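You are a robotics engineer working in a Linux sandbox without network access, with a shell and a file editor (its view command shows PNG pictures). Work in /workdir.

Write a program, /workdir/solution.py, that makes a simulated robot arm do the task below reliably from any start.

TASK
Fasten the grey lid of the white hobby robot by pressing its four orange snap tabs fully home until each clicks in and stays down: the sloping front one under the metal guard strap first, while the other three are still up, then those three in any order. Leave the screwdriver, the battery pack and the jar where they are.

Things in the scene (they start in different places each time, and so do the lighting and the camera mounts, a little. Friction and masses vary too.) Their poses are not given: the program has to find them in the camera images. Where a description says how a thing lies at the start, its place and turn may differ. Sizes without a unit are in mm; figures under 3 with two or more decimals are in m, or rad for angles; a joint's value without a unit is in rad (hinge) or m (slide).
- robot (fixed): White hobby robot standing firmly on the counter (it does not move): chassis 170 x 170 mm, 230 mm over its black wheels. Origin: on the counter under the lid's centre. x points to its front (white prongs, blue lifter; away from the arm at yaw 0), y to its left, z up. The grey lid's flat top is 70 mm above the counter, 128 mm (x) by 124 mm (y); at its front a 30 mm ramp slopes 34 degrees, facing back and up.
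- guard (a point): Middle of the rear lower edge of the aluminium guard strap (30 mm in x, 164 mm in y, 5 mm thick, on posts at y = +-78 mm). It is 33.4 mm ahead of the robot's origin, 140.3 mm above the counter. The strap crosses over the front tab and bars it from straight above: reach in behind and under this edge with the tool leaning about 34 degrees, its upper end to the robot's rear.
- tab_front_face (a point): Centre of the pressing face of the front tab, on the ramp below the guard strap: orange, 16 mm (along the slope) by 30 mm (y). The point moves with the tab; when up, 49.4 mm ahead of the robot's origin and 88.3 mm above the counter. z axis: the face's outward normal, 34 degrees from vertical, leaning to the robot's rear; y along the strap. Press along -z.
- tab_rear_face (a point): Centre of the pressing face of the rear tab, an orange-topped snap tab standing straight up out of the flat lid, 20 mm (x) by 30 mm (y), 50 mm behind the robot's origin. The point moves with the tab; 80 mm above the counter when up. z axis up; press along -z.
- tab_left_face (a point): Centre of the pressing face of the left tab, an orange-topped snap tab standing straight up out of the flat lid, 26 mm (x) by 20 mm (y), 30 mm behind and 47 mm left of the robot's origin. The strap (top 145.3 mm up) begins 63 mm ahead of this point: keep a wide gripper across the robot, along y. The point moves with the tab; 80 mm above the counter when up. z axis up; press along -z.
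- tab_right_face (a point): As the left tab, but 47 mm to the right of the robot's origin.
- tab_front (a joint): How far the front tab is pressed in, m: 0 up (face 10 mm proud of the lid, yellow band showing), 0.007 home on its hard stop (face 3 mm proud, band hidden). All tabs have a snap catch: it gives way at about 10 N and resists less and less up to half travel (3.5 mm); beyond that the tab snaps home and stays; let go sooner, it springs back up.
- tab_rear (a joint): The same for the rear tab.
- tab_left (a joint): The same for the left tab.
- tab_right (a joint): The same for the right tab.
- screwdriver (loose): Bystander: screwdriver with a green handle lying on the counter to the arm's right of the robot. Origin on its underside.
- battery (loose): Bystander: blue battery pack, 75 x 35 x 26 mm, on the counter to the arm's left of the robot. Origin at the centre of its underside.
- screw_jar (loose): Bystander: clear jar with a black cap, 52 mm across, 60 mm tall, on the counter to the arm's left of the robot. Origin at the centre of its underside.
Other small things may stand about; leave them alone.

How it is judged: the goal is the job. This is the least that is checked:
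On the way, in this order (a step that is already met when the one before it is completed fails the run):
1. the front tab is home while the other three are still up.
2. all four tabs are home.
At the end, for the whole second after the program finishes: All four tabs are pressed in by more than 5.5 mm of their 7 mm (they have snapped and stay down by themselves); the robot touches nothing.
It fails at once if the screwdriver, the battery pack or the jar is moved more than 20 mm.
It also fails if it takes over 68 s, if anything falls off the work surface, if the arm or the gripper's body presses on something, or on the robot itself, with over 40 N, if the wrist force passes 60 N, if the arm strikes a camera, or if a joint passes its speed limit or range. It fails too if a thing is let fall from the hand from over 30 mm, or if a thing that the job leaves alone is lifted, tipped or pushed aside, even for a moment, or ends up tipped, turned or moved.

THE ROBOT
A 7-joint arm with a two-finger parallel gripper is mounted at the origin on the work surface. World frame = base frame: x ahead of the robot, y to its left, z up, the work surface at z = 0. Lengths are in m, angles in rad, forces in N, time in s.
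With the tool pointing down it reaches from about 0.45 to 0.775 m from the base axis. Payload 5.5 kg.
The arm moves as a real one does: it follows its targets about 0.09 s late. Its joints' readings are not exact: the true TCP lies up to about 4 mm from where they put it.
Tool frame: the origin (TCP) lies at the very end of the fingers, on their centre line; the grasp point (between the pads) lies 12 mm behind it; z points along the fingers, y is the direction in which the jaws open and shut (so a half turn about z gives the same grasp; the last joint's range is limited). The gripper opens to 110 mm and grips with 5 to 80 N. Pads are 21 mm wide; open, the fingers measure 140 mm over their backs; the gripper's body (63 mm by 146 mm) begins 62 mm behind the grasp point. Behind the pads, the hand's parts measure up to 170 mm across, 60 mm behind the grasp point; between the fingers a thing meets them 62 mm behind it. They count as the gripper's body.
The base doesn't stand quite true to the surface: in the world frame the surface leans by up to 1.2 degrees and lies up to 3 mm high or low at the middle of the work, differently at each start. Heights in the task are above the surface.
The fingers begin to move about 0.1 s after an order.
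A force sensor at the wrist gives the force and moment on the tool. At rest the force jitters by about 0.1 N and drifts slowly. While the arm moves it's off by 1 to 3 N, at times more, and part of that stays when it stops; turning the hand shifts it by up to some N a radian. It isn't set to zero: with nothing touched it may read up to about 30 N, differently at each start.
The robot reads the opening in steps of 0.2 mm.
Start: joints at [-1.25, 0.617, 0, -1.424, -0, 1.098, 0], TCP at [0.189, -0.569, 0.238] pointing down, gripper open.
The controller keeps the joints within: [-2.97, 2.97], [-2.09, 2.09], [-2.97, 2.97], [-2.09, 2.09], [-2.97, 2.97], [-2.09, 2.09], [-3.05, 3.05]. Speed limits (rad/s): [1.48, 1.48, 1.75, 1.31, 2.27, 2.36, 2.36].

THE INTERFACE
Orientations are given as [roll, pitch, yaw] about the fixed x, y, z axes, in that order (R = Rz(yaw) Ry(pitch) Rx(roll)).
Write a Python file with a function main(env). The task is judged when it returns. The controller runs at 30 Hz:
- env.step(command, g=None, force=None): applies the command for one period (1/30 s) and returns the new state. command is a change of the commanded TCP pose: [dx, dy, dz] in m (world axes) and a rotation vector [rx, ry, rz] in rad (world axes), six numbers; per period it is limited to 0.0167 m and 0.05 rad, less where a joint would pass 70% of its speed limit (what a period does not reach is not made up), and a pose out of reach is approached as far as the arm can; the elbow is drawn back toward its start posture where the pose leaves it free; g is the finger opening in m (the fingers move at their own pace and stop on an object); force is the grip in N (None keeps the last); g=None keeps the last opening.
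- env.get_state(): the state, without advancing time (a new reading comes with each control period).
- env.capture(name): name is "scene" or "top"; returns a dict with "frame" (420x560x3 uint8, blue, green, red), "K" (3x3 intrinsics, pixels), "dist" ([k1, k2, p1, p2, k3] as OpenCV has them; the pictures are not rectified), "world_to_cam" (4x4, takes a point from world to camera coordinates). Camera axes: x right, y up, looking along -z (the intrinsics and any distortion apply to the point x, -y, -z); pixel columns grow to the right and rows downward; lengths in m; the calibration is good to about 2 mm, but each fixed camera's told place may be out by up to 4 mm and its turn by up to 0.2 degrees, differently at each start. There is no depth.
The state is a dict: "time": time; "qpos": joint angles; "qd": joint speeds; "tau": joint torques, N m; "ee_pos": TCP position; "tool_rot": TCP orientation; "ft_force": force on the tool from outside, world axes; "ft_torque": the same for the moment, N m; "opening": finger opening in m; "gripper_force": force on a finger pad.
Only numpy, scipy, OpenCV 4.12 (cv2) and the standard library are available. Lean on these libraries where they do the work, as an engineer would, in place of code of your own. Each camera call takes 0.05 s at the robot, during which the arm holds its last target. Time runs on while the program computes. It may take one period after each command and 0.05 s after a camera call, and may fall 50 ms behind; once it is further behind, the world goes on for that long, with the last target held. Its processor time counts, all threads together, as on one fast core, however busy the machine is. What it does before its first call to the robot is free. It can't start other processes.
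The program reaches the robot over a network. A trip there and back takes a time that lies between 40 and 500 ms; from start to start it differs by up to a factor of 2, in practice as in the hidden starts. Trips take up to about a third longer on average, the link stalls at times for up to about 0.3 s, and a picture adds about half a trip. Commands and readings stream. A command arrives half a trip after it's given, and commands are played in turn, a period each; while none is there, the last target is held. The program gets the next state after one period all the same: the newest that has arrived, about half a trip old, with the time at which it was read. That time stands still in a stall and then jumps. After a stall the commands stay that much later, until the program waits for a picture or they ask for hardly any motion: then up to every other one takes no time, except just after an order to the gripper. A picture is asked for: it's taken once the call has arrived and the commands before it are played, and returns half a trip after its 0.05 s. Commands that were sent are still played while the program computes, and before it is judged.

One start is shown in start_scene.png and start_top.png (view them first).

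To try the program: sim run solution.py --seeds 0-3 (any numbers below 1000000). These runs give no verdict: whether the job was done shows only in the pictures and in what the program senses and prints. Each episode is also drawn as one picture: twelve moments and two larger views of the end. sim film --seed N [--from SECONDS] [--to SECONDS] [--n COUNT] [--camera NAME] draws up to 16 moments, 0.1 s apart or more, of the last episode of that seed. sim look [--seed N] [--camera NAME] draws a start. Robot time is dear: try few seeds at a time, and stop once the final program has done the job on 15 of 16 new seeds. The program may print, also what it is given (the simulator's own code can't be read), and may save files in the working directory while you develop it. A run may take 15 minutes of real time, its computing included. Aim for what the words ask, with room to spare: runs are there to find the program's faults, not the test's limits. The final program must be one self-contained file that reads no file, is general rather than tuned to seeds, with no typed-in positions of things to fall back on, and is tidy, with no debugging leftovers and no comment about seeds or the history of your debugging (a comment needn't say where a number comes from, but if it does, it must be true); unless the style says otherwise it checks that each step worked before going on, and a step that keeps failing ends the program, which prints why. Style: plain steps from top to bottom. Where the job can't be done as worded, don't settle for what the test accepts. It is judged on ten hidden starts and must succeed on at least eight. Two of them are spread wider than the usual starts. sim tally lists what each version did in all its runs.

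View /workdir/start_scene.png

View /workdir/start_top.png

```bash
cd /workdir; ls -la; sim --help; sim run --help; sim look --help; sim film --help; nproc; python3 -c "import cv2,scipy,numpy;print(cv2.__version__,scipy.__version__,numpy.__version__)"
```

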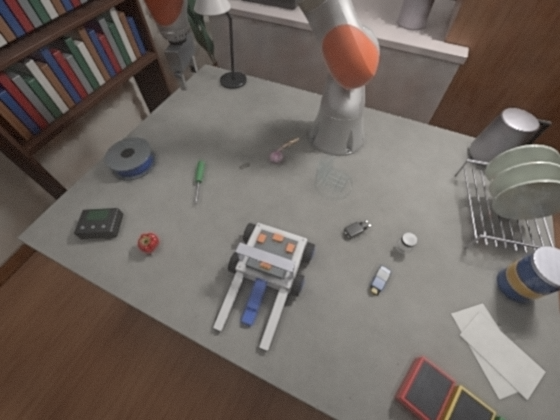

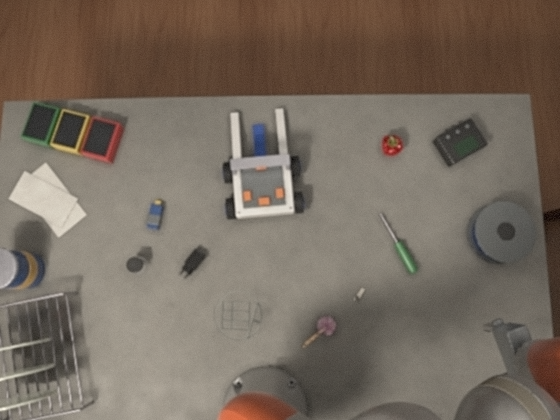

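```text
total 624
drwxr-xr-x  3 agent agent   4096 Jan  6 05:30 .
drwxr-xr-x 23 root  root    4096 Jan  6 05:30 ..
drwxr-xr-x  2 agent agent   4096 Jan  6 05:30 pics
-rw-r--r--  1 agent agent 309000 Jan  1  1970 start_scene.png
-rw-r--r--  1 agent agent 314042 Jan  1  1970 start_top.png
usage: sim [-h] {run,look,film,tally} ...

positional arguments:
  {run,look,film,tally}

options:
  -h, --help            show this help message and exit
usage: sim run [-h] [--seeds SEEDS] [--film] program

positional arguments:
  program

options:
  -h, --help     show this help message and exit
  --seeds SEEDS
  --film
usage: sim look [-h] [--seed SEED] [--camera CAMERA]

options:
  -h, --help       show this help message and exit
  --seed SEED
  --camera CAMERA
usage: sim film [-h] [--seed SEED] [--from START] [--to STOP] [--n N]
                [--camera CAMERA]

options:
  -h, --help       show this help message and exit
  --seed SEED
  --from START
  --to STOP
  --n N
  --camera CAMERA
4
4.12.0 1.16.1 2.3.5
```

```bash
cd /workdir; mkdir -p dev data; cat > dev/grab.py <<'E'
import numpy as np, pickle, time, os
def main(env):
    s=env.get_state()
    out={'state':s,'scene':[], 'top':[]}
    for i in range(3):
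        for n in ('scene','top'):
            out[n].append(env.capture(n))
            print(n, env.get_state()['time'])
    np.set_printoptions(precision=4,suppress=True)
    print(s)
    for n in ('scene','top'):
        c=out[n][0]; print(n,c['K'],c['dist'],np.linalg.inv(c['world_to_cam']),sep='\n')
    k=len(os.listdir('data'))
    pickle.dump(out,open('data/g_%d.pkl'%int(abs(out['top'][0]['world_to_cam'][0][3])*1e6),'wb'))
E
sim run dev/grab.py --seeds 0-5; ls data pics
```

```text
seed 0: ran (3.0 s)
  peaks (forces smoothed over 0.04 s; joint_speed as a share of its limit): {'wrist_N': 0.03, 'joint_speed': 0.0}
  printed:
    scene 0.2
    top 0.5167
    scene 0.8083
    top 1.0833
    scene 1.3667
    top 1.625
    {'time': 0.0, 'qpos': array([-1.25  ,  0.6173,  0.    , -1.4244,  0.    ,  1.0983,  0.    ]), 'qd': array([-0.0007, -0.0001, -0.0007,  0.0005,  0.0003,  0.0014, -0.0001]), 'tau': array([ -0.1722, -60.0448,  -0.5627,  24.8254,  -0.6449,  -0.0202,
             0.0044]), 'ee_pos': array([ 0.1892, -0.5694,  0.2375]), 'tool_rot': array([3.1416, 0.0016, 1.8916]), 'ft_force': array([  9.4227,  18.3756, -30.7961]), 'ft_torque': array([ 0.6309, -0.6204, -0.1785]), 'gripper_force': 0.0, 'opening': 0.11054399999999999}
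    scene
    [[278.6794   0.     278.1523]
     [  0.     278.6794 206.3718]
     [  0.       0.       1.    ]]
    [-0.0264  0.      0.      0.      0.    ]
    [[-0.4356 -0.7743  0.459   0.9275]
     [ 0.9    -0.3836  0.207   0.1521]
     [ 0.0158  0.5032  0.864   0.8651]
     [ 0.      0.      0.      1.    ]]
    top
    [[457.9152   0.     274.7662]
     [  0.     457.9152 217.1054]
     [  0.       0.       1.    ]]
    [-0.0469  0.      0.      0.      0.    ]
    [[-0.0059  0.9864 -0.1644  0.3274]
     [-0.9999 -0.0074 -0.0084 -0.0568]
     [-0.0095  0.1643  0.9864  1.3444]
     [ 0.      0.      0.      1.    ]]
seed 1: ran (2.38 s)
  peaks (forces smoothed over 0.04 s; joint_speed as a share of its limit): {'wrist_N': 0.03, 'joint_speed': 0.0}
  printed:
    scene 0.125
    top 0.3083
    scene 0.4917
    top 0.675
    scene 0.8583
    top 1.0333
    {'time': 0.0, 'qpos': array([-1.25  ,  0.6173,  0.    , -1.4244,  0.    ,  1.0983, -0.    ]), 'qd': array([-0.0006,  0.0004,  0.0006,  0.0008,  0.0007,  0.0004,  0.0001]), 'tau': array([  0.9917, -60.256 ,   0.0013,  24.7249,  -0.5799,   0.0037,
             0.0042]), 'ee_pos': array([ 0.1892, -0.5694,  0.2375]), 'tool_rot': array([3.1416, 0.0016, 1.8916]), 'ft_force': array([  2.8097, -17.329 ,  -7.9361]), 'ft_torque': array([-0.2175, -0.0227, -0.0386]), 'gripper_force': 0.0, 'opening': 0.11054399999999999}
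    scene
    [[278.6794   0.     278.1523]
     [  0.     278.6794 206.3718]
     [  0.       0.       1.    ]]
    [-0.0264  0.      0.      0.      0.    ]
    [[-0.3724 -0.7861  0.4933  0.9427]
     [ 0.928  -0.3213  0.1886  0.1407]
     [ 0.0103  0.528   0.8492  0.8169]
     [ 0.      0.      0.      1.    ]]
    top
    [[457.9152   0.     274.7662]
     [  0.     457.9152 217.1054]
     [  0.       0.       1.    ]]
    [-0.0469  0.      0.      0.      0.    ]
    [[-0.02    0.9876 -0.1558  0.3346]
     [-0.9998 -0.02    0.0013 -0.0306]
     [-0.0018  0.1558  0.9878  1.3677]
     [ 0.      0.      0.      1.    ]]
seed 2: ran (3.02 s)
  peaks (forces smoothed over 0.04 s; joint_speed as a share of its limit): {'wrist_N': 0.03, 'joint_speed': 0.0}
  printed:
    scene 0.2
    top 0.4667
    scene 0.7667
    top 1.0583
    scene 1.3583
    top 1.6417
    {'time': 0.0, 'qpos': array([-1.25  ,  0.6173,  0.    , -1.4244, -0.    ,  1.0983,  0.    ]), 'qd': array([ 0.0003,  0.0003,  0.0005, -0.0004, -0.0001, -0.0005,  0.0002]), 'tau': array([ -0.4466, -59.9966,  -0.7001,  24.8464,  -0.6578,  -0.0245,
            -0.0007]), 'ee_pos': array([ 0.1892, -0.5694,  0.2375]), 'tool_rot': array([-3.1416,  0.0016,  1.8916]), 'ft_force': array([ -0.7021,  -6.7589, -26.3781]), 'ft_torque': array([-0.0294,  0.3925, -0.1007]), 'gripper_force': 0.0, 'opening': 0.11054399999999999}
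    scene
    [[278.6794   0.     278.1523]
     [  0.     278.6794 206.3718]
     [  0.       0.       1.    ]]
    [-0.0264  0.      0.      0.      0.    ]
    [[-0.4398 -0.7705  0.4614  0.9441]
     [ 0.8981 -0.3766  0.227   0.1545]
     [-0.0011  0.5142  0.8577  0.8518]
     [ 0.      0.      0.      1.    ]]
    top
    [[457.9152   0.     274.7662]
     [  0.     457.9152 217.1054]
     [  0.       0.       1.    ]]
    [-0.0469  0.      0.      0.      0.    ]
    [[ 0.0147  0.9851 -0.1711  0.3168]
     [-0.9998  0.0165  0.0092 -0.0331]
     [ 0.0119  0.171   0.9852  1.3664]
     [ 0.      0.      0.      1.    ]]
seed 3: ran (2.85 s)
  peaks (forces smoothed over 0.04 s; joint_speed as a share of its limit): {'wrist_N': 0.02, 'joint_speed': 0.0}
  printed:
    scene 0.1833
    top 0.4333
    scene 0.6833
    top 0.9667
    scene 1.225
    top 1.4833
    {'time': 0.0, 'qpos': array([-1.25  ,  0.6173, -0.    , -1.4244,  0.    ,  1.0983,  0.    ]), 'qd': array([ 0.0001,  0.0003, -0.0002, -0.0005,  0.0002, -0.0003, -0.    ]), 'tau': array([ -1.2241, -60.4216,  -1.0876,  24.6334,  -0.6929,   0.0217,
             0.0053]), 'ee_pos': array([ 0.1892, -0.5694,  0.2375]), 'tool_rot': array([3.1416, 0.0016, 1.8916]), 'ft_force': array([ 8.6159, -0.1425,  0.5939]), 'ft_torque': array([ 0.0015, -0.1115, -0.0746]), 'gripper_force': 0.0, 'opening': 0.11054399999999999}
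    scene
    [[278.6794   0.     278.1523]
     [  0.     278.6794 206.3718]
     [  0.       0.       1.    ]]
    [-0.0264  0.      0.      0.      0.    ]
    [[-0.4183 -0.7896  0.449   0.9288]
     [ 0.9083 -0.3595  0.214   0.1455]
     [-0.0075  0.4973  0.8675  0.8562]
     [ 0.      0.      0.      1.    ]]
    top
    [[457.9152   0.     274.7662]
     [  0.     457.9152 217.1054]
     [  0.       0.       1.    ]]
    [-0.0469  0.      0.      0.      0.    ]
    [[ 0.0233  0.9868 -0.1605  0.3077]
     [-0.9997  0.0211 -0.0157 -0.0389]
     [-0.0121  0.1608  0.9869  1.3624]
     [ 0.      0.      0.      1.    ]]
seed 4: ran (2.39 s)
  peaks (forces smoothed over 0.04 s; joint_speed as a share of its limit): {'wrist_N': 0.03, 'joint_speed': 0.0}
  printed:
    scene 0.1417
    top 0.3167
    scene 0.5
    top 0.6833
    scene 0.875
    top 1.05
    {'time': 0.0, 'qpos': array([-1.25  ,  0.6173,  0.    , -1.4244,  0.    ,  1.0983, -0.    ]), 'qd': array([-0.0002, -0.0004, -0.0003,  0.0003,  0.0002,  0.0009,  0.0001]), 'tau': array([  0.7626, -60.398 ,  -0.12  ,  24.6574,  -0.5956,   0.022 ,
            -0.0019]), 'ee_pos': array([ 0.1892, -0.5694,  0.2375]), 'tool_rot': array([3.1416, 0.0016, 1.8916]), 'ft_force': array([-21.3207,  -1.6851,  -6.5056]), 'ft_torque': array([-0.0014,  0.7054, -0.1517]), 'gripper_force': 0.0, 'opening': 0.11054399999999999}
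    scene
    [[278.6794   0.     278.1523]
     [  0.     278.6794 206.3718]
     [  0.       0.       1.    ]]
    [-0.0264  0.      0.      0.      0.    ]
    [[-0.3966 -0.7692  0.5011  0.9534]
     [ 0.918  -0.3308  0.2188  0.1791]
     [-0.0026  0.5468  0.8373  0.8445]
     [ 0.      0.      0.      1.    ]]
    top
    [[457.9152   0.     274.7662]
     [  0.     457.9152 217.1054]
     [  0.       0.       1.    ]]
    [-0.0469  0.      0.      0.      0.    ]
    [[ 0.013   0.9867 -0.1622  0.3287]
     [-0.9999  0.0115 -0.0105 -0.04  ]
     [-0.0085  0.1623  0.9867  1.3742]
     [ 0.      0.      0.      1.    ]]
seed 5: ran (2.64 s)
  peaks (forces smoothed over 0.04 s; joint_speed as a share of its limit): {'wrist_N': 0.03, 'joint_speed': 0.0}
  printed:
    scene 0.1667
    top 0.3917
    scene 0.6
    top 0.8083
    scene 1.05
    top 1.2833
    {'time': 0.0, 'qpos': array([-1.25  ,  0.6173,  0.    , -1.4244,  0.    ,  1.0983, -0.    ]), 'qd': array([-0.0006, -0.0002,  0.0005,  0.0003,  0.0001, -0.0007, -0.0003]), 'tau': array([ -0.2833, -59.851 ,  -0.6139,  24.9092,  -0.6543,  -0.0408,
             0.0063]), 'ee_pos': array([ 0.1892, -0.5694,  0.2375]), 'tool_rot': array([3.1416, 0.0016, 1.8916]), 'ft_force': array([  4.3153, -21.6535,  -4.194 ]), 'ft_torque': array([-1.1981, -0.3669,  0.672 ]), 'gripper_force': 0.0, 'opening': 0.11054399999999999}
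    scene
    [[278.6794   0.     278.1523]
     [  0.     278.6794 206.3718]
     [  0.       0.       1.    ]]
    [-0.0264  0.      0.      0.      0.    ]
    [[-0.4475 -0.7684  0.4574  0.9329]
     [ 0.8938 -0.4001  0.2025  0.1337]
     [ 0.0274  0.4995  0.8659  0.8491]
     [ 0.      0.      0.      1.    ]]
    top
    [[457.9152   0.     274.7662]
     [  0.     457.9152 217.1054]
     [  0.       0.       1.    ]]
    [-0.0469  0.      0.      0.      0.    ]
    [[-0.0147  0.987  -0.1601  0.3213]
     [-0.9999 -0.0149  0.0002 -0.0429]
     [-0.0022  0.1601  0.9871  1.3551]
     [ 0.      0.      0.      1.    ]]
6 run
data:
g_21376.pkl
g_29602.pkl
g_32677.pkl
g_35171.pkl
g_42186.pkl
g_54058.pkl

pics:
```

```bash
cd /workdir; cat > dev/crop.py <<'E'
import pickle,glob,cv2,numpy as np
def proj(c,P):
    W=np.array(c['world_to_cam']);p=(W[:3,:3]@np.atleast_2d(P).T).T+W[:3,3];p=p*[1,-1,-1]
    return cv2.projectPoints(p,np.zeros(3),np.zeros(3),np.array(c['K']),np.array(c['dist']))[0][:,0]
rows=[]
for f in sorted(glob.glob('data/g_*.pkl')):
    d=pickle.load(open(f,'rb'));r=[]
    for n in('top','scene'):
        c=d[n][0];u,v=proj(c,[0.6,0,0.07])[0].astype(int)
        im=np.mean([x['frame'] for x in d[n]],0).astype(np.uint8)
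        r.append(cv2.resize(im[v-65:v+65,u-65:u+65],None,fx=4,fy=4,interpolation=cv2.INTER_CUBIC))
    rows.append(np.vstack(r))
cv2.imwrite('a.png',np.hstack(rows[:3]));cv2.imwrite('b.png',np.hstack(rows[3:6]))
E
python3 dev/crop.py
```

View /workdir/a.png

View /workdir/b.png

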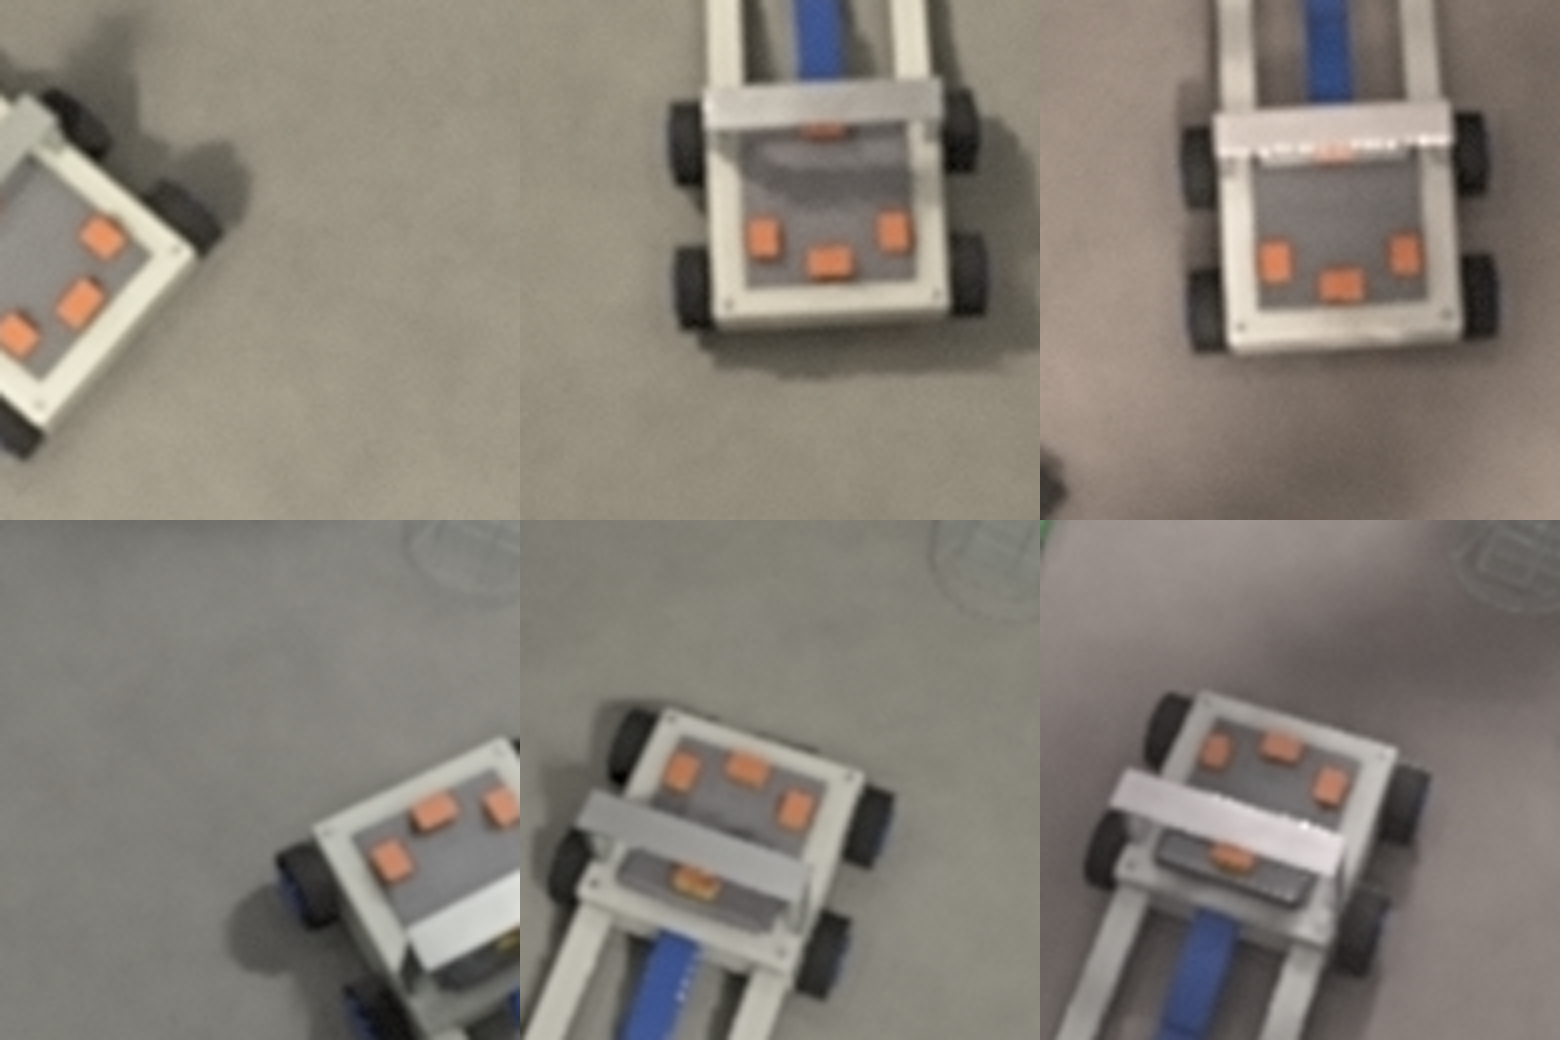

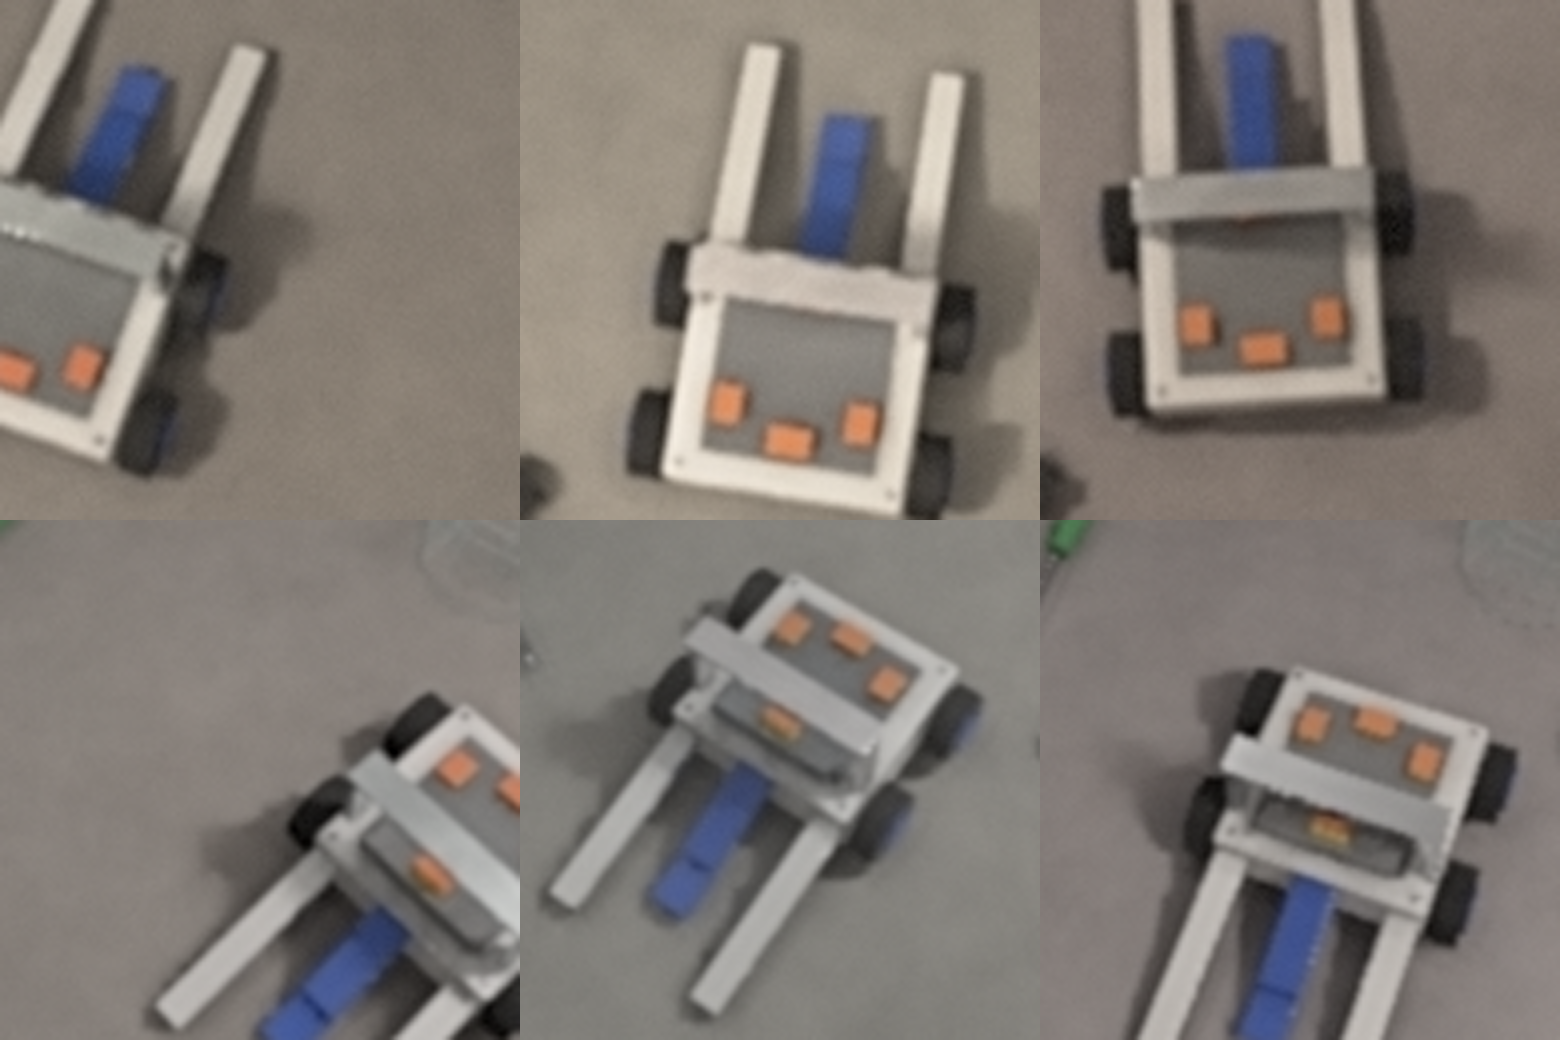

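```bash
cd /workdir; cat > dev/vis.py <<'E'
import itertools, cv2, numpy as np
from scipy.optimize import least_squares
from scipy.spatial.transform import Rotation
FLAT=np.array([[-.05,0,.08],[-.03,.047,.08],[-.03,-.047,.08]])
def project(c,P):
    W=np.array(c['world_to_cam']);p=(np.atleast_2d(P)@W[:3,:3].T+W[:3,3])*[1,-1,-1]
    return cv2.projectPoints(p,np.zeros(3),np.zeros(3),np.array(c['K']),np.array(c['dist']))[0][:,0]
def on_plane(c,px,z):
    n=cv2.undistortPoints(np.array(px,float).reshape(-1,1,2),np.array(c['K']),np.array(c['dist']))[:,0]
    T=np.linalg.inv(c['world_to_cam']);d=np.c_[n[:,0],-n[:,1],-np.ones(len(n))]@T[:3,:3].T
    return T[:3,3]+d*((z-T[2,3])/d[:,2:])
def blobs(c):
    im=c['frame']
    hsv=cv2.cvtColor(im,cv2.COLOR_BGR2HSV)
    m=cv2.inRange(hsv,(4,105,90),(18,255,255))
    n,lab,st,cen=cv2.connectedComponentsWithStats(m)
    return [(cen[i],st[i,4],np.median(hsv[lab==i],0)) for i in range(1,n) if 12<st[i,4]<300]
if __name__=='__main__':
  import pickle,glob
  np.set_printoptions(precision=4,suppress=True,linewidth=150)
  for f in sorted(glob.glob('data/g_*.pkl')):
    d=pickle.load(open(f,'rb'));print(f)
    obs=[]
    for n in('top','scene'):
        c=d[n][0];b=blobs(c);P=on_plane(c,[x[0] for x in b],.08)
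        best=[]
        for t in itertools.permutations(range(len(b)),3):
            Q=P[list(t),:2]
            if abs(np.linalg.norm(Q[1]-Q[2])-.094)>.015: continue
            A=FLAT[:,:2]-FLAT[:,:2].mean(0);B=Q-Q.mean(0)
            yaw=np.arctan2((A[:,0]*B[:,1]-A[:,1]*B[:,0]).sum(),(A*B).sum());R=Rotation.from_euler('z',yaw).as_matrix()[:2,:2]
            best.append((np.abs(A@R.T-B).max(),t,yaw,Q.mean(0)-R@FLAT[:,:2].mean(0)))
        best.sort(key=lambda x:x[0]);e,t,yaw,o=best[0]
        print(n,len(b),'err %.1f'%(e*1e3),'yaw %.1f'%np.degrees(yaw),o,'r %.3f az %.1f'%(np.hypot(*o),np.degrees(np.arctan2(o[1],o[0]))),[(int(b[i][1]),b[i][2]) for i in t])
        obs.append((c,np.array([b[i][0] for i in t])))
    r=least_squares(lambda p:np.concatenate([(project(c,Rotation.from_euler('z',p[3]).apply(FLAT)+p[:3])-u).ravel() for c,u in obs]),[*o,0,yaw])
    print('  joint',r.x,np.abs(r.fun).max())
E
python3 dev/vis.py; sim look --seed 10 --camera top; ls . pics
```

```text
data/g_21376.pkl
top 4 err 0.2 yaw 48.6 [0.6055 0.1667] r 0.628 az 15.4 [(78, array([ 11., 122., 216.])), (66, array([ 11., 120., 215.])), (62, array([ 11. , 125. , 214.5]))]
picture: /workdir/pics/look_1.png
.:
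a.png
b.png
data
dev
pics
start_scene.png
start_top.png

pics:
look_1.png
Traceback (most recent call last):
  File "/workdir/dev/vis.py", line 33, in <module>
    best.sort(key=lambda x:x[0]);e,t,yaw,o=best[0]
                                           ~~~~^^^
IndexError: list index out of range
```

```bash
cd /workdir; sed -i 's/best.sort(key=lambda x:x\[0\]);e,t,yaw,o=best\[0\]/if not best: print(n,b,P);continue\n        best.sort(key=lambda x:x[0]);e,t,yaw,o=best[0]/' dev/vis.py; python3 dev/vis.py
```

```text
data/g_21376.pkl
top 4 err 0.2 yaw 48.6 [0.6055 0.1667] r 0.628 az 15.4 [(78, array([ 11., 122., 216.])), (66, array([ 11., 120., 215.])), (62, array([ 11. , 125. , 214.5]))]
scene [(array([102.9462,  19.4516]), np.int32(93), array([ 11., 111.,  97.])), (array([61.8333, 35.3889]), np.int32(18), array([ 10. , 128. ,  90.5])), (array([74.6364, 55.    ]), np.int32(22), array([ 10. , 127. ,  91.5])), (array([28.2634, 77.9259]), np.int32(243), array([ 11., 121.,  97.])), (array([134.7288, 240.4492]), np.int32(118), array([  7., 138., 112.])), (array([316.0435, 240.8261]), np.int32(23), array([ 10., 112., 198.])), (array([305.7857, 253.1786]), np.int32(28), array([ 10. , 111.5, 195. ])), (array([451.3532, 394.3021]), np.int32(235), array([ 10., 143., 112.]))] [[-0.2428 -1.3634  0.08  ]
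 [-0.0297 -1.4499  0.08  ]
 [ 0.09   -1.2468  0.08  ]
 [ 0.3097 -1.3101  0.08  ]
 [ 0.7798 -0.3643  0.08  ]
 [ 0.5822  0.1225  0.08  ]
 [ 0.6296  0.1073  0.08  ]
 [ 0.8282  0.5214  0.08  ]]
  joint [ 0.6062  0.1672 -0.0035  0.848 ] 0.07031646926574808
data/g_29602.pkl
top 6 err 0.9 yaw 4.6 [ 0.6495 -0.0318] r 0.650 az -2.8 [(77, array([ 10., 129., 189.])), (70, array([ 10. , 122. , 186.5])), (66, array([ 10. , 124. , 181.5]))]
scene 22 err 0.6 yaw 4.1 [ 0.6532 -0.0273] r 0.654 az -2.4 [(41, array([ 11., 120., 174.])), (35, array([ 10., 116., 182.])), (37, array([ 11., 120., 172.]))]
  joint [ 0.6507 -0.0305 -0.0074  0.0762] 0.7107654305514757
data/g_32677.pkl
top 8 err 0.6 yaw 4.0 [ 0.6327 -0.026 ] r 0.633 az -2.4 [(79, array([  9., 124., 177.])), (67, array([  9., 124., 196.])), (70, array([  9. , 122. , 161.5]))]
scene [(array([41.0385,  3.1154]), np.int32(26), array([ 12., 110., 120.])), (array([153.8539,   6.7808]), np.int32(219), array([  7., 164.,  94.])), (array([81.3243, 54.2432]), np.int32(185), array([ 11., 117., 101.])), (array([42.9633, 85.2156]), np.int32(218), array([ 12., 114., 105.])), (array([119.3721, 123.8837]), np.int32(43), array([ 12., 107.,  95.])), (array([  7.3409, 129.9848]), np.int32(132), array([ 11., 124.,  99.])), (array([137.5375, 238.4375]), np.int32(80), array([  6. , 125. , 100.5])), (array([252.4211, 255.6842]), np.int32(19), array([ 10., 112., 157.])), (array([514.4265, 276.1176]), np.int32(136), array([ 18. , 124.5, 105. ])), (array([440.7397, 393.2231]), np.int32(242), array([ 10., 149., 108.]))] [[-0.376  -2.1408  0.08  ]
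 [-0.5917 -1.3582  0.08  ]
 [ 0.0248 -1.3586  0.08  ]
 [ 0.3059 -1.3221  0.08  ]
 [ 0.3815 -0.7841  0.08  ]
 [ 0.5923 -1.2034  0.08  ]
 [ 0.7746 -0.371   0.08  ]
 [ 0.6848 -0.0216  0.08  ]
 [ 0.4476  0.6953  0.08  ]
 [ 0.8209  0.529   0.08  ]]
  joint [ 0.63   -0.0261  0.013   0.069 ] 0.13290565243045194
data/g_35171.pkl
top 9 err 0.6 yaw -20.9 [0.5689 0.1595] r 0.591 az 15.7 [(85, array([  9., 123., 187.])), (68, array([  9. , 127. , 189.5])), (71, array([  9., 124., 183.]))]
scene 11 err 0.4 yaw -20.0 [0.5716 0.1595] r 0.593 az 15.6 [(42, array([  9. , 118. , 191.5])), (40, array([  9. , 116.5, 198.5])), (34, array([  9. , 115. , 190.5]))]
  joint [ 0.5696  0.1599 -0.0033 -0.3581] 0.3432805189858925
data/g_42186.pkl
top 6 err 0.2 yaw -9.8 [ 0.5203 -0.0139] r 0.520 az -1.5 [(91, array([ 11., 125., 201.])), (72, array([ 11. , 122. , 204.5])), (75, array([ 11., 125., 199.]))]
scene 14 err 106.8 yaw -114.9 [0.5885 0.7761] r 0.974 az 52.8 [(107, array([ 12., 108., 103.])), (186, array([ 11., 109., 109.])), (24, array([ 11. , 106.5, 110. ]))]
  joint [ 0.5801  0.5966 -0.5707 -0.9089] 160.0586419909937
data/g_54058.pkl
top 7 err 0.4 yaw 4.8 [0.5828 0.0295] r 0.584 az 2.9 [(94, array([ 11. , 125. , 168.5])), (74, array([ 11. , 124.5, 170. ])), (75, array([ 11., 124., 162.]))]
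scene 15 err 1.3 yaw 5.2 [0.5812 0.034 ] r 0.582 az 3.3 [(42, array([ 11. , 118.5, 174.5])), (41, array([ 11., 117., 173.])), (27, array([ 11., 113., 172.]))]
  joint [0.5821 0.0315 0.0004 0.0858] 0.8454474778878307
```

```bash
cd /workdir; mkdir -p looks; for s in $(seq 10 45); do for c in top scene; do p=$(sim look --seed $s --camera $c | awk '/picture/{print $2}'); mv $p looks/${c}_$s.png; done; done; python3 -c "
import cv2,numpy as np
ims=[cv2.imread(f'looks/top_{s}.png') for s in range(10,46)];print(ims[0].shape)
ims=[cv2.resize(i,(560,420))[60:330,140:420] for i in ims]
cv2.imwrite('a.png',np.vstack([np.hstack(ims[i:i+6]) for i in range(0,36,6)]))"
```

View /workdir/a.png

```text
(420, 560, 3)
```

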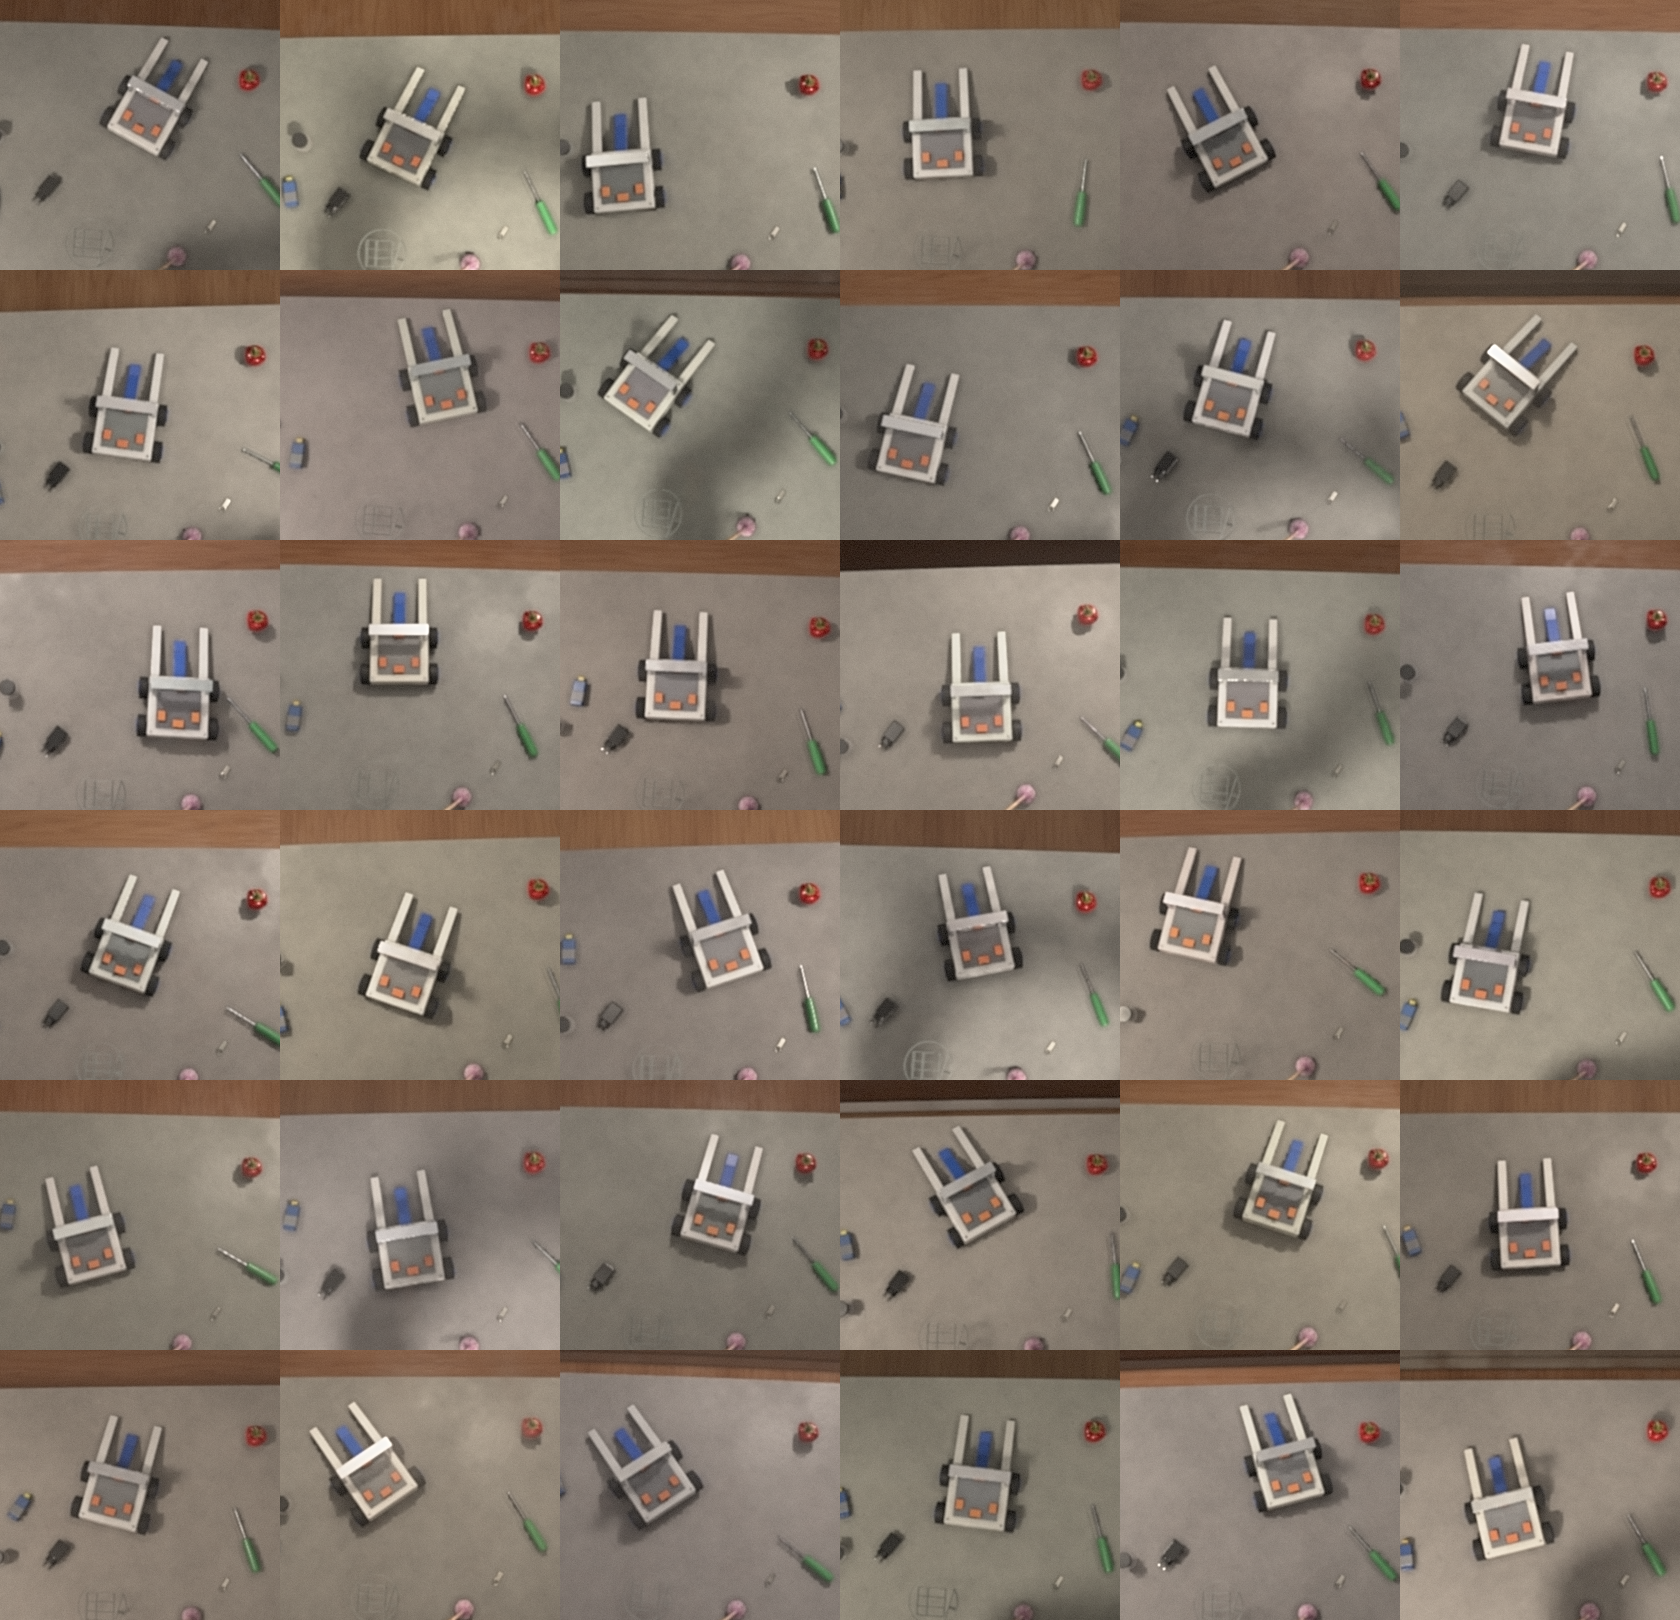

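```bash
cd /workdir; cat > dev/head.py <<'E'
"""Fasten the hobby robot's lid: find it with both cameras, then press its four snap tabs by feel."""
import itertools

import cv2
import numpy as np
from scipy.optimize import least_squares
from scipy.spatial.transform import Rotation

# The hobby robot, in its own frame (m, rad).
FLAT_TABS = {"rear": (-0.050, 0.0, 0.080), "left": (-0.030, 0.047, 0.080), "right": (-0.030, -0.047, 0.080)}
FLAT_POINTS = np.array(list(FLAT_TABS.values()))


class StepFailed(Exception):
    """A step did not work; the message says why."""


# ---------------------------------------------------------------- seeing

def project(shot, points):
    """Pixels of world points."""
    to_cam = np.asarray(shot["world_to_cam"])
    in_cam = (points @ to_cam[:3, :3].T + to_cam[:3, 3]) * [1, -1, -1]
    return cv2.projectPoints(in_cam, np.zeros(3), np.zeros(3), np.asarray(shot["K"]), np.asarray(shot["dist"]))[0][:, 0]


def on_plane(shot, pixels, height):
    """World x, y of the pixels on a level plane."""
    flat = cv2.undistortPoints(pixels.reshape(-1, 1, 2), np.asarray(shot["K"]), np.asarray(shot["dist"]))[:, 0]
    to_world = np.linalg.inv(shot["world_to_cam"])
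    rays = np.c_[flat[:, 0], -flat[:, 1], -np.ones(len(flat))] @ to_world[:3, :3].T
    return (to_world[:3, 3] + rays * (height - to_world[2, 3]) / rays[:, 2:])[:, :2]


def place(pose, points):
    """World position of points of the hobby robot; pose is x, y, z, yaw."""
    return Rotation.from_euler("z", pose[3]).apply(points) + pose[:3]


def orange_spots(shot, saturation):
    """Pixels and world x, y of the centres of orange spots that are about the size of a tab."""
    hsv = cv2.cvtColor(shot["frame"], cv2.COLOR_BGR2HSV)
    _, _, stats, centres = cv2.connectedComponentsWithStats(cv2.inRange(hsv, (3, saturation, 60), (19, 255, 255)))
    height = FLAT_POINTS[0, 2]
    spots = on_plane(shot, centres, height)
    across, down = (on_plane(shot, centres + step, height) - spots for step in np.eye(2))
    area = stats[:, cv2.CC_STAT_AREA] * np.abs(across[:, 0] * down[:, 1] - across[:, 1] * down[:, 0])
    keep = (area > 250e-6) & (area < 1100e-6) & (np.linalg.norm(spots, axis=1) < 1.0)
    return centres[keep], spots[keep]


def find_flat_tabs(shot):
    """Pixels of the rear, left and right tabs and the pose they give, or None."""
    model = FLAT_POINTS[:, 0] + 1j * FLAT_POINTS[:, 1]
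    shape = model - model.mean()
    best, best_misfit = None, 0.004
    for saturation in range(60, 131, 10):
        pixels, spots = orange_spots(shot, saturation)
        spots = spots[:, 0] + 1j * spots[:, 1]
        for left, right in itertools.permutations(range(len(spots)), 2):
            if abs(abs(spots[left] - spots[right]) - abs(model[1] - model[2])) > 0.008:
                continue
            for rear in range(len(spots)):
                seen = spots[[rear, left, right]]
                yaw = np.angle(np.vdot(shape, seen))
                misfit = np.abs(shape * np.exp(1j * yaw) + seen.mean() - seen).max()
                if misfit < best_misfit:
                    origin = seen.mean() - model.mean() * np.exp(1j * yaw)
                    best = pixels[[rear, left, right]], np.array([origin.real, origin.imag, 0.0, yaw])
                    best_misfit = misfit
    return best
E
cat > dev/tv.py <<'E'
import sys,pickle,glob,time;sys.path.insert(0,'dev')
from head import *
np.set_printoptions(precision=4,suppress=True,linewidth=150)
for f in sorted(glob.glob('data/g_*.pkl')):
    d=pickle.load(open(f,'rb'))
    for n in('top','scene'):
        t=time.time();print(n,[find_flat_tabs(c)[1][[0,1,3]] for c in d[n]],round((time.time()-t)/3,3))
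for s in range(10,46):
    o=[]
    for n in('top','scene'):
        c=dict(d[n][0]);c['frame']=cv2.imread(f'looks/{n}_{s}.png');r=find_flat_tabs(c);o.append(None if r is None else r[1][[0,1,3]])
    print(s,*o)
E
python3 dev/tv.py
```

```text
top [array([0.6057, 0.1669, 0.8412]), array([0.6053, 0.1675, 0.8468]), array([0.6054, 0.1669, 0.851 ])] 0.009
scene [array([0.6139, 0.1616, 0.8547]), array([0.6139, 0.1616, 0.8543]), array([0.6142, 0.1617, 0.8533])] 0.006
top [array([ 0.6499, -0.0315,  0.0818]), array([ 0.6498, -0.0315,  0.0739]), array([ 0.6491, -0.0321,  0.0796])] 0.009
scene [array([ 0.6534, -0.0273,  0.0697]), array([ 0.6534, -0.0264,  0.0824]), array([ 0.6535, -0.0268,  0.0734])] 0.007
top [array([ 0.6323, -0.0258,  0.0713]), array([ 0.6324, -0.0259,  0.0671]), array([ 0.6324, -0.026 ,  0.0668])] 0.006
scene [array([ 0.6352, -0.0239,  0.0685]), array([ 0.6352, -0.0237,  0.0722]), array([ 0.6357, -0.0237,  0.0633])] 0.009
top [array([ 0.5693,  0.1599, -0.3572]), array([ 0.5689,  0.1602, -0.362 ]), array([ 0.5688,  0.1595, -0.3626])] 0.006
scene [array([ 0.5713,  0.1596, -0.3578]), array([ 0.5716,  0.1596, -0.3519]), array([ 0.5715,  0.1599, -0.3466])] 0.009
top [array([ 0.5205, -0.0138, -0.166 ]), array([ 0.5204, -0.0132, -0.1628]), array([ 0.5204, -0.0131, -0.1635])] 0.006
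scene [array([ 0.5122, -0.0148, -0.1514]), array([ 0.5122, -0.015 , -0.1554]), array([ 0.5123, -0.0153, -0.1642])] 0.007
top [array([0.5831, 0.0294, 0.0815]), array([0.5831, 0.0293, 0.0826]), array([0.5832, 0.0296, 0.0888])] 0.006
scene [array([0.5816, 0.0339, 0.0826]), array([0.5813, 0.034 , 0.0902]), array([0.5814, 0.0344, 0.0921])] 0.008
10 [ 0.6689 -0.0772 -0.4948] [ 0.6358 -0.0981 -0.4819]
11 [ 0.5752 -0.0172 -0.4313] [ 0.6046 -0.0122 -0.4474]
12 [0.4734 0.1621 0.105 ] [0.5006 0.1672 0.054 ]
13 [0.5715 0.0499 0.0616] [0.5883 0.0491 0.115 ]
14 [0.5703 0.0347 0.5022] [0.5436 0.0218 0.5111]
15 [ 0.6487 -0.0372 -0.1616] [ 0.6446 -0.0277 -0.1225]
16 [ 0.5431 -0.0153 -0.1224] [ 0.5578  0.0064 -0.1147]
17 [ 0.6581 -0.1245  0.225 ] [ 0.6812 -0.1046  0.3078]
18 [ 0.6492  0.1066 -0.5937] [ 0.6428  0.1281 -0.5608]
19 [ 0.482   0.1356 -0.1969] [ 0.506   0.1223 -0.1587]
20 [ 0.6208  0.0348 -0.2463] [ 0.6046  0.0125 -0.1959]
21 [ 0.6578  0.0484 -0.6827] [ 0.6693  0.0199 -0.6136]
22 [ 0.5176 -0.17   -0.0345] [ 0.529  -0.1319 -0.0668]
23 [0.6726 0.0034 0.0076] [0.6928 0.0174 0.0102]
24 [ 0.5667  0.009  -0.0339] [ 0.5744  0.0318 -0.0106]
25 [ 0.5022 -0.0627  0.0428] [ 0.5093 -0.0497 -0.0394]
26 [ 0.5442 -0.0238 -0.0116] [0.5547 0.0039 0.0089]
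27 [ 0.6252 -0.1128  0.1403] [ 0.6339 -0.0847  0.1262]
28 [ 0.5783 -0.0189 -0.3434] [ 0.6272 -0.0141 -0.3131]
29 [ 0.5138 -0.0134 -0.3074] [ 0.5429  0.0273 -0.3203]
30 [ 0.5938 -0.1316  0.3483] [ 0.6356 -0.136   0.333 ]
31 [ 0.6122 -0.0587  0.2081] [ 0.653  -0.0677  0.2798]
32 [ 0.6587  0.1366 -0.2089] [ 0.6282  0.1312 -0.1879]
33 [ 0.5113  0.0991 -0.1571] [ 0.5021  0.115  -0.1629]
34 [0.5094 0.0847 0.2793] [0.5047 0.0749 0.2741]
35 [ 0.4947 -0.0318  0.1661] [ 0.5153 -0.0389  0.1665]
36 [ 0.6075 -0.1073 -0.2588] [ 0.6494 -0.1276 -0.213 ]
37 [ 0.6467 -0.047   0.5284] [ 0.6843 -0.0337  0.5454]
38 [ 0.6573 -0.1127 -0.314 ] [ 0.6667 -0.0858 -0.2665]
39 [ 0.5437 -0.0272  0.0832] [ 0.5742 -0.0437  0.1636]
40 [ 0.5769  0.0147 -0.228 ] [ 0.5948  0.0308 -0.28  ]
41 [0.6247 0.0676 0.6124] [0.6312 0.0614 0.6281]
42 [0.6139 0.0733 0.6081] [0.5911 0.0616 0.6005]
43 [ 0.5738 -0.0517 -0.1145] [ 0.5978 -0.0481 -0.0581]
44 [ 0.6468 -0.1415  0.2796] [ 0.6847 -0.1359  0.2356]
45 [0.5004 0.0304 0.2553] [0.5158 0.0496 0.2254]
```

```bash
cd /workdir; cat > dev/log.py <<'E'

_main = main
def main(env):
    import pickle
    class Rec:
        def __init__(s): s.log=[]; s.shots=[]
        def step(s,c,g=None,force=None):
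            st=env.step(c,g=g,force=force); s.log.append((np.array(c),st)); return st
        def get_state(s): return env.get_state()
        def capture(s,n):
            c=env.capture(n); s.shots.append((n,c)); return c
    r=Rec()
    try: _main(r)
    finally:
        r.capture('scene'); r.capture('top')
        key=int(abs([c for n,c in r.shots if n=='top'][0]['world_to_cam'][0][3])*1e6)
        print('log',key,'q4 min %.3f'%min(s['qpos'][3] for _,s in r.log),'|q5|,|q7| max',np.abs([s['qpos'][[4,6]] for _,s in r.log]).max(0).round(2))
        pickle.dump((r.log,r.shots),open('data/r_%d.pkl'%key,'wb'))
E
cat > dev/exp1.py <<'E'

PERIOD=1/30
def locate(env):
    views=[]
    for n in ('top','scene','top','scene'):
        c=env.capture(n); f=find_flat_tabs(c); views.append((c,*f))
    def res(p): return np.concatenate([(project(c,place(p,FLAT_POINTS))-u).ravel() for c,u,_ in views]+[[p[2]/0.003]])
    return least_squares(res,views[0][2]).x
def tool(yaw,lean): return Rotation.from_euler('ZY',[yaw,np.pi-lean])
class Arm:
    def __init__(s,env): s.env=env; s.state=env.get_state(); s.sync()
    def sync(s): s.pos=np.array(s.state['ee_pos']); s.rot=Rotation.from_euler('xyz',s.state['tool_rot'])
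    def cmd(s,p,r):
        s.state=s.env.step(np.r_[p-s.pos,(r*s.rot.inv()).as_rotvec()],g=0.0,force=20); s.pos,s.rot=p,r
    def hold(s,t):
        for _ in range(int(t*30)): s.cmd(s.pos,s.rot)
    def move(s,p,r,v=.3,w=.6):
      for k in range(3):
        p0,r0=s.pos,s.rot; rv=(r*r0.inv()).as_rotvec()
        n=int(30*max(1.57*np.linalg.norm(p-p0)/v,1.57*np.linalg.norm(rv)/w,.4))
        for i in range(1,n+1):
            u=.5-.5*np.cos(np.pi*i/n); s.cmd(p0+u*(p-p0),Rotation.from_rotvec(u*rv)*r0)
        s.hold(.8); s.sync()
        e=np.linalg.norm(s.pos-p),(r*s.rot.inv()).magnitude()
        print('move t %.1f'%s.state['time'],(s.pos-p)*1e3,e[1],s.state['qpos'])
        if e[0]<.001 and e[1]<.01: return
def push(arm,face,n,r):
    arm.move(face+.012*n,r,v=.05)
    f0=arm.state['ft_force'].copy(); s=.012; t0=arm.state['time']
    while arm.state['time']<t0+9:
        sm=(arm.state['ee_pos']-face)@n; f=(arm.state['ft_force']-f0)@n
        if f>18: break
        s=min(s,max(s-.005/30,sm-.0025)); arm.cmd(face+s*n,r)
    arm.hold(.6)
    print('pushed',arm.state['time'],s,(arm.state['ee_pos']-face)@n,arm.state['ft_force']-f0)
    while s<.008:
        s+=.01/30; arm.cmd(face+s*n,r)
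def main(env):
    np.set_printoptions(precision=3,suppress=True,linewidth=150)
    pose=locate(env); print(pose*1e3); yaw=pose[3]
    arm=Arm(env)
    a=np.radians(34); Rz=Rotation.from_euler('z',yaw)
    n=Rz.apply([-np.sin(a),0,np.cos(a)]); t=Rz.apply([np.cos(a),0,np.sin(a)])
    face=place(pose,[.0494,0,.0883])-.004*t
    arm.move(place(pose,[0,0,.22]),tool(yaw,0))
    r=tool(yaw,np.radians(36))
    arm.move(face+.075*n,r)
    env.capture('scene');env.capture('top')
    push(arm,face,n,r)
    arm.move(face+.075*n,r,v=.1)
    r=tool(yaw,0)
    arm.move(place(pose,[-.05,0,.12]),r)
    push(arm,place(pose,FLAT_POINTS[0]),np.array([0,0,1.]),r)
    arm.move(place(pose,[-.05,0,.12]),r)
E
cat dev/head.py dev/exp1.py dev/log.py > dev/run.py; sim run dev/run.py --seeds 1
```

```text
seed 1: stopped at 15.67 s: the force at the wrist passed 60 N (15.67 s)
  peaks (forces smoothed over 0.04 s; joint_speed as a share of its limit): {'wrist_N': 60.01, 'joint_speed': 0.41}
  printed:
    [608.448 164.82   -6.019 851.965]
    move t 7.0 [-0.002  0.007  0.001] 7.293940220350332e-06 [ 0.136  0.719  0.209 -1.331 -0.153  1.108 -0.488]
    move t 9.4 [ 0.004 -0.008 -0.001] 5.824619044801673e-06 [-0.373  0.766  0.612 -1.82   0.227  0.218 -1.062]
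    move t 12.5 [-0.     0.007  0.002] 1.3658913134184191e-05 [-0.278  0.899  0.562 -1.734  0.195  0.151 -1.041]
seed 1 drawn, picture: /workdir/pics/film_7_1.png
1 run
```

View /workdir/pics/film_7_1.png

```bash
cd /workdir; ls data; python3 -c "import matplotlib; print(matplotlib.__version__)"
```

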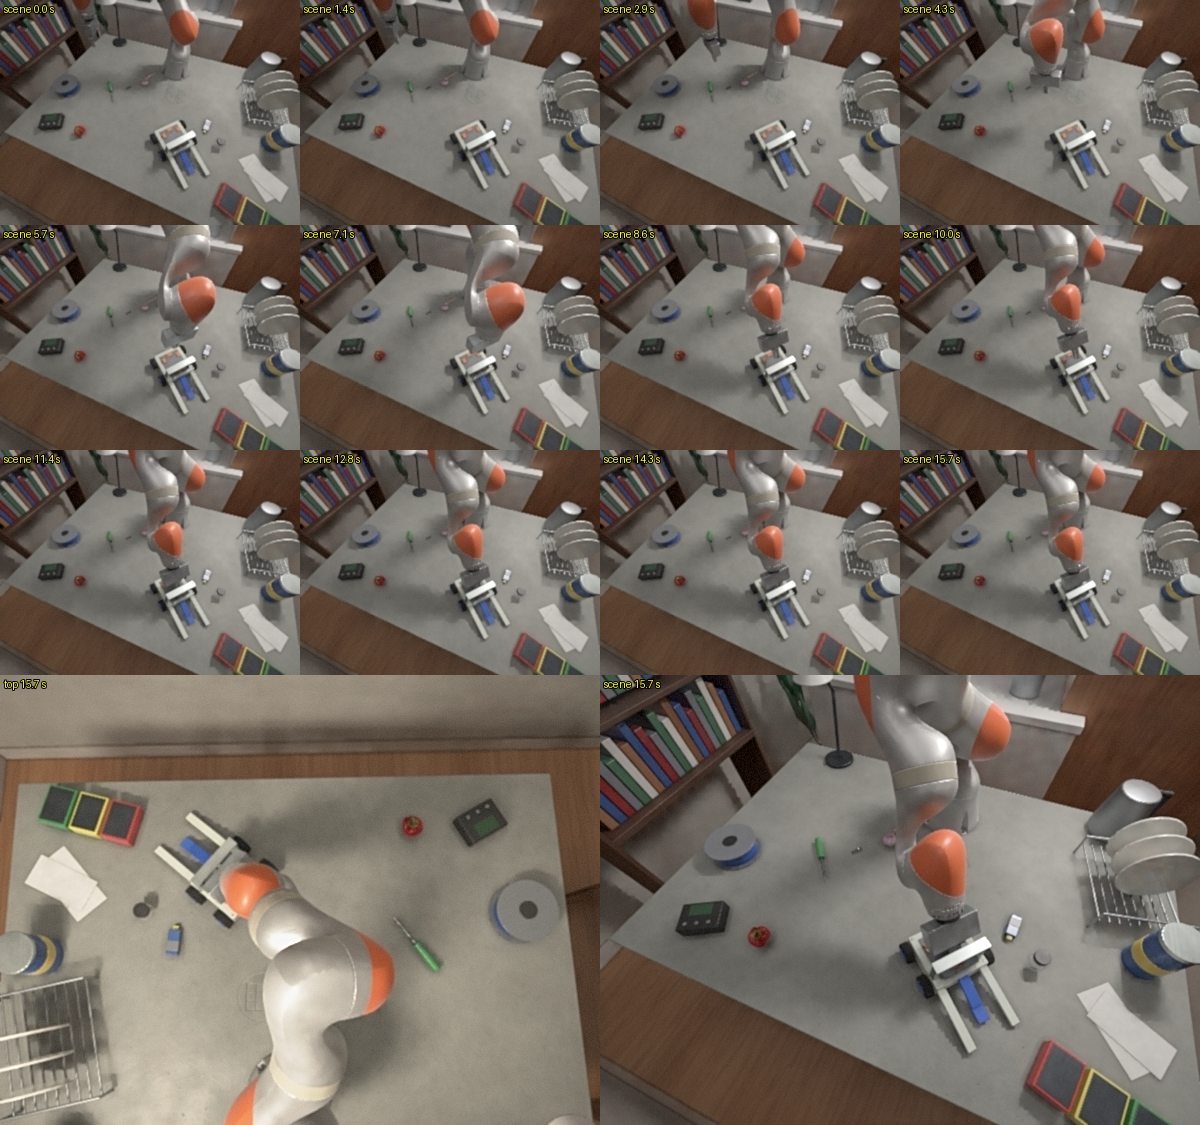

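```text
g_21376.pkl
g_29602.pkl
g_32677.pkl
g_35171.pkl
g_42186.pkl
g_54058.pkl
Traceback (most recent call last):
  File "<string>", line 1, in <module>
    import matplotlib; print(matplotlib.__version__)
    ^^^^^^^^^^^^^^^^^
ModuleNotFoundError: No module named 'matplotlib'
```

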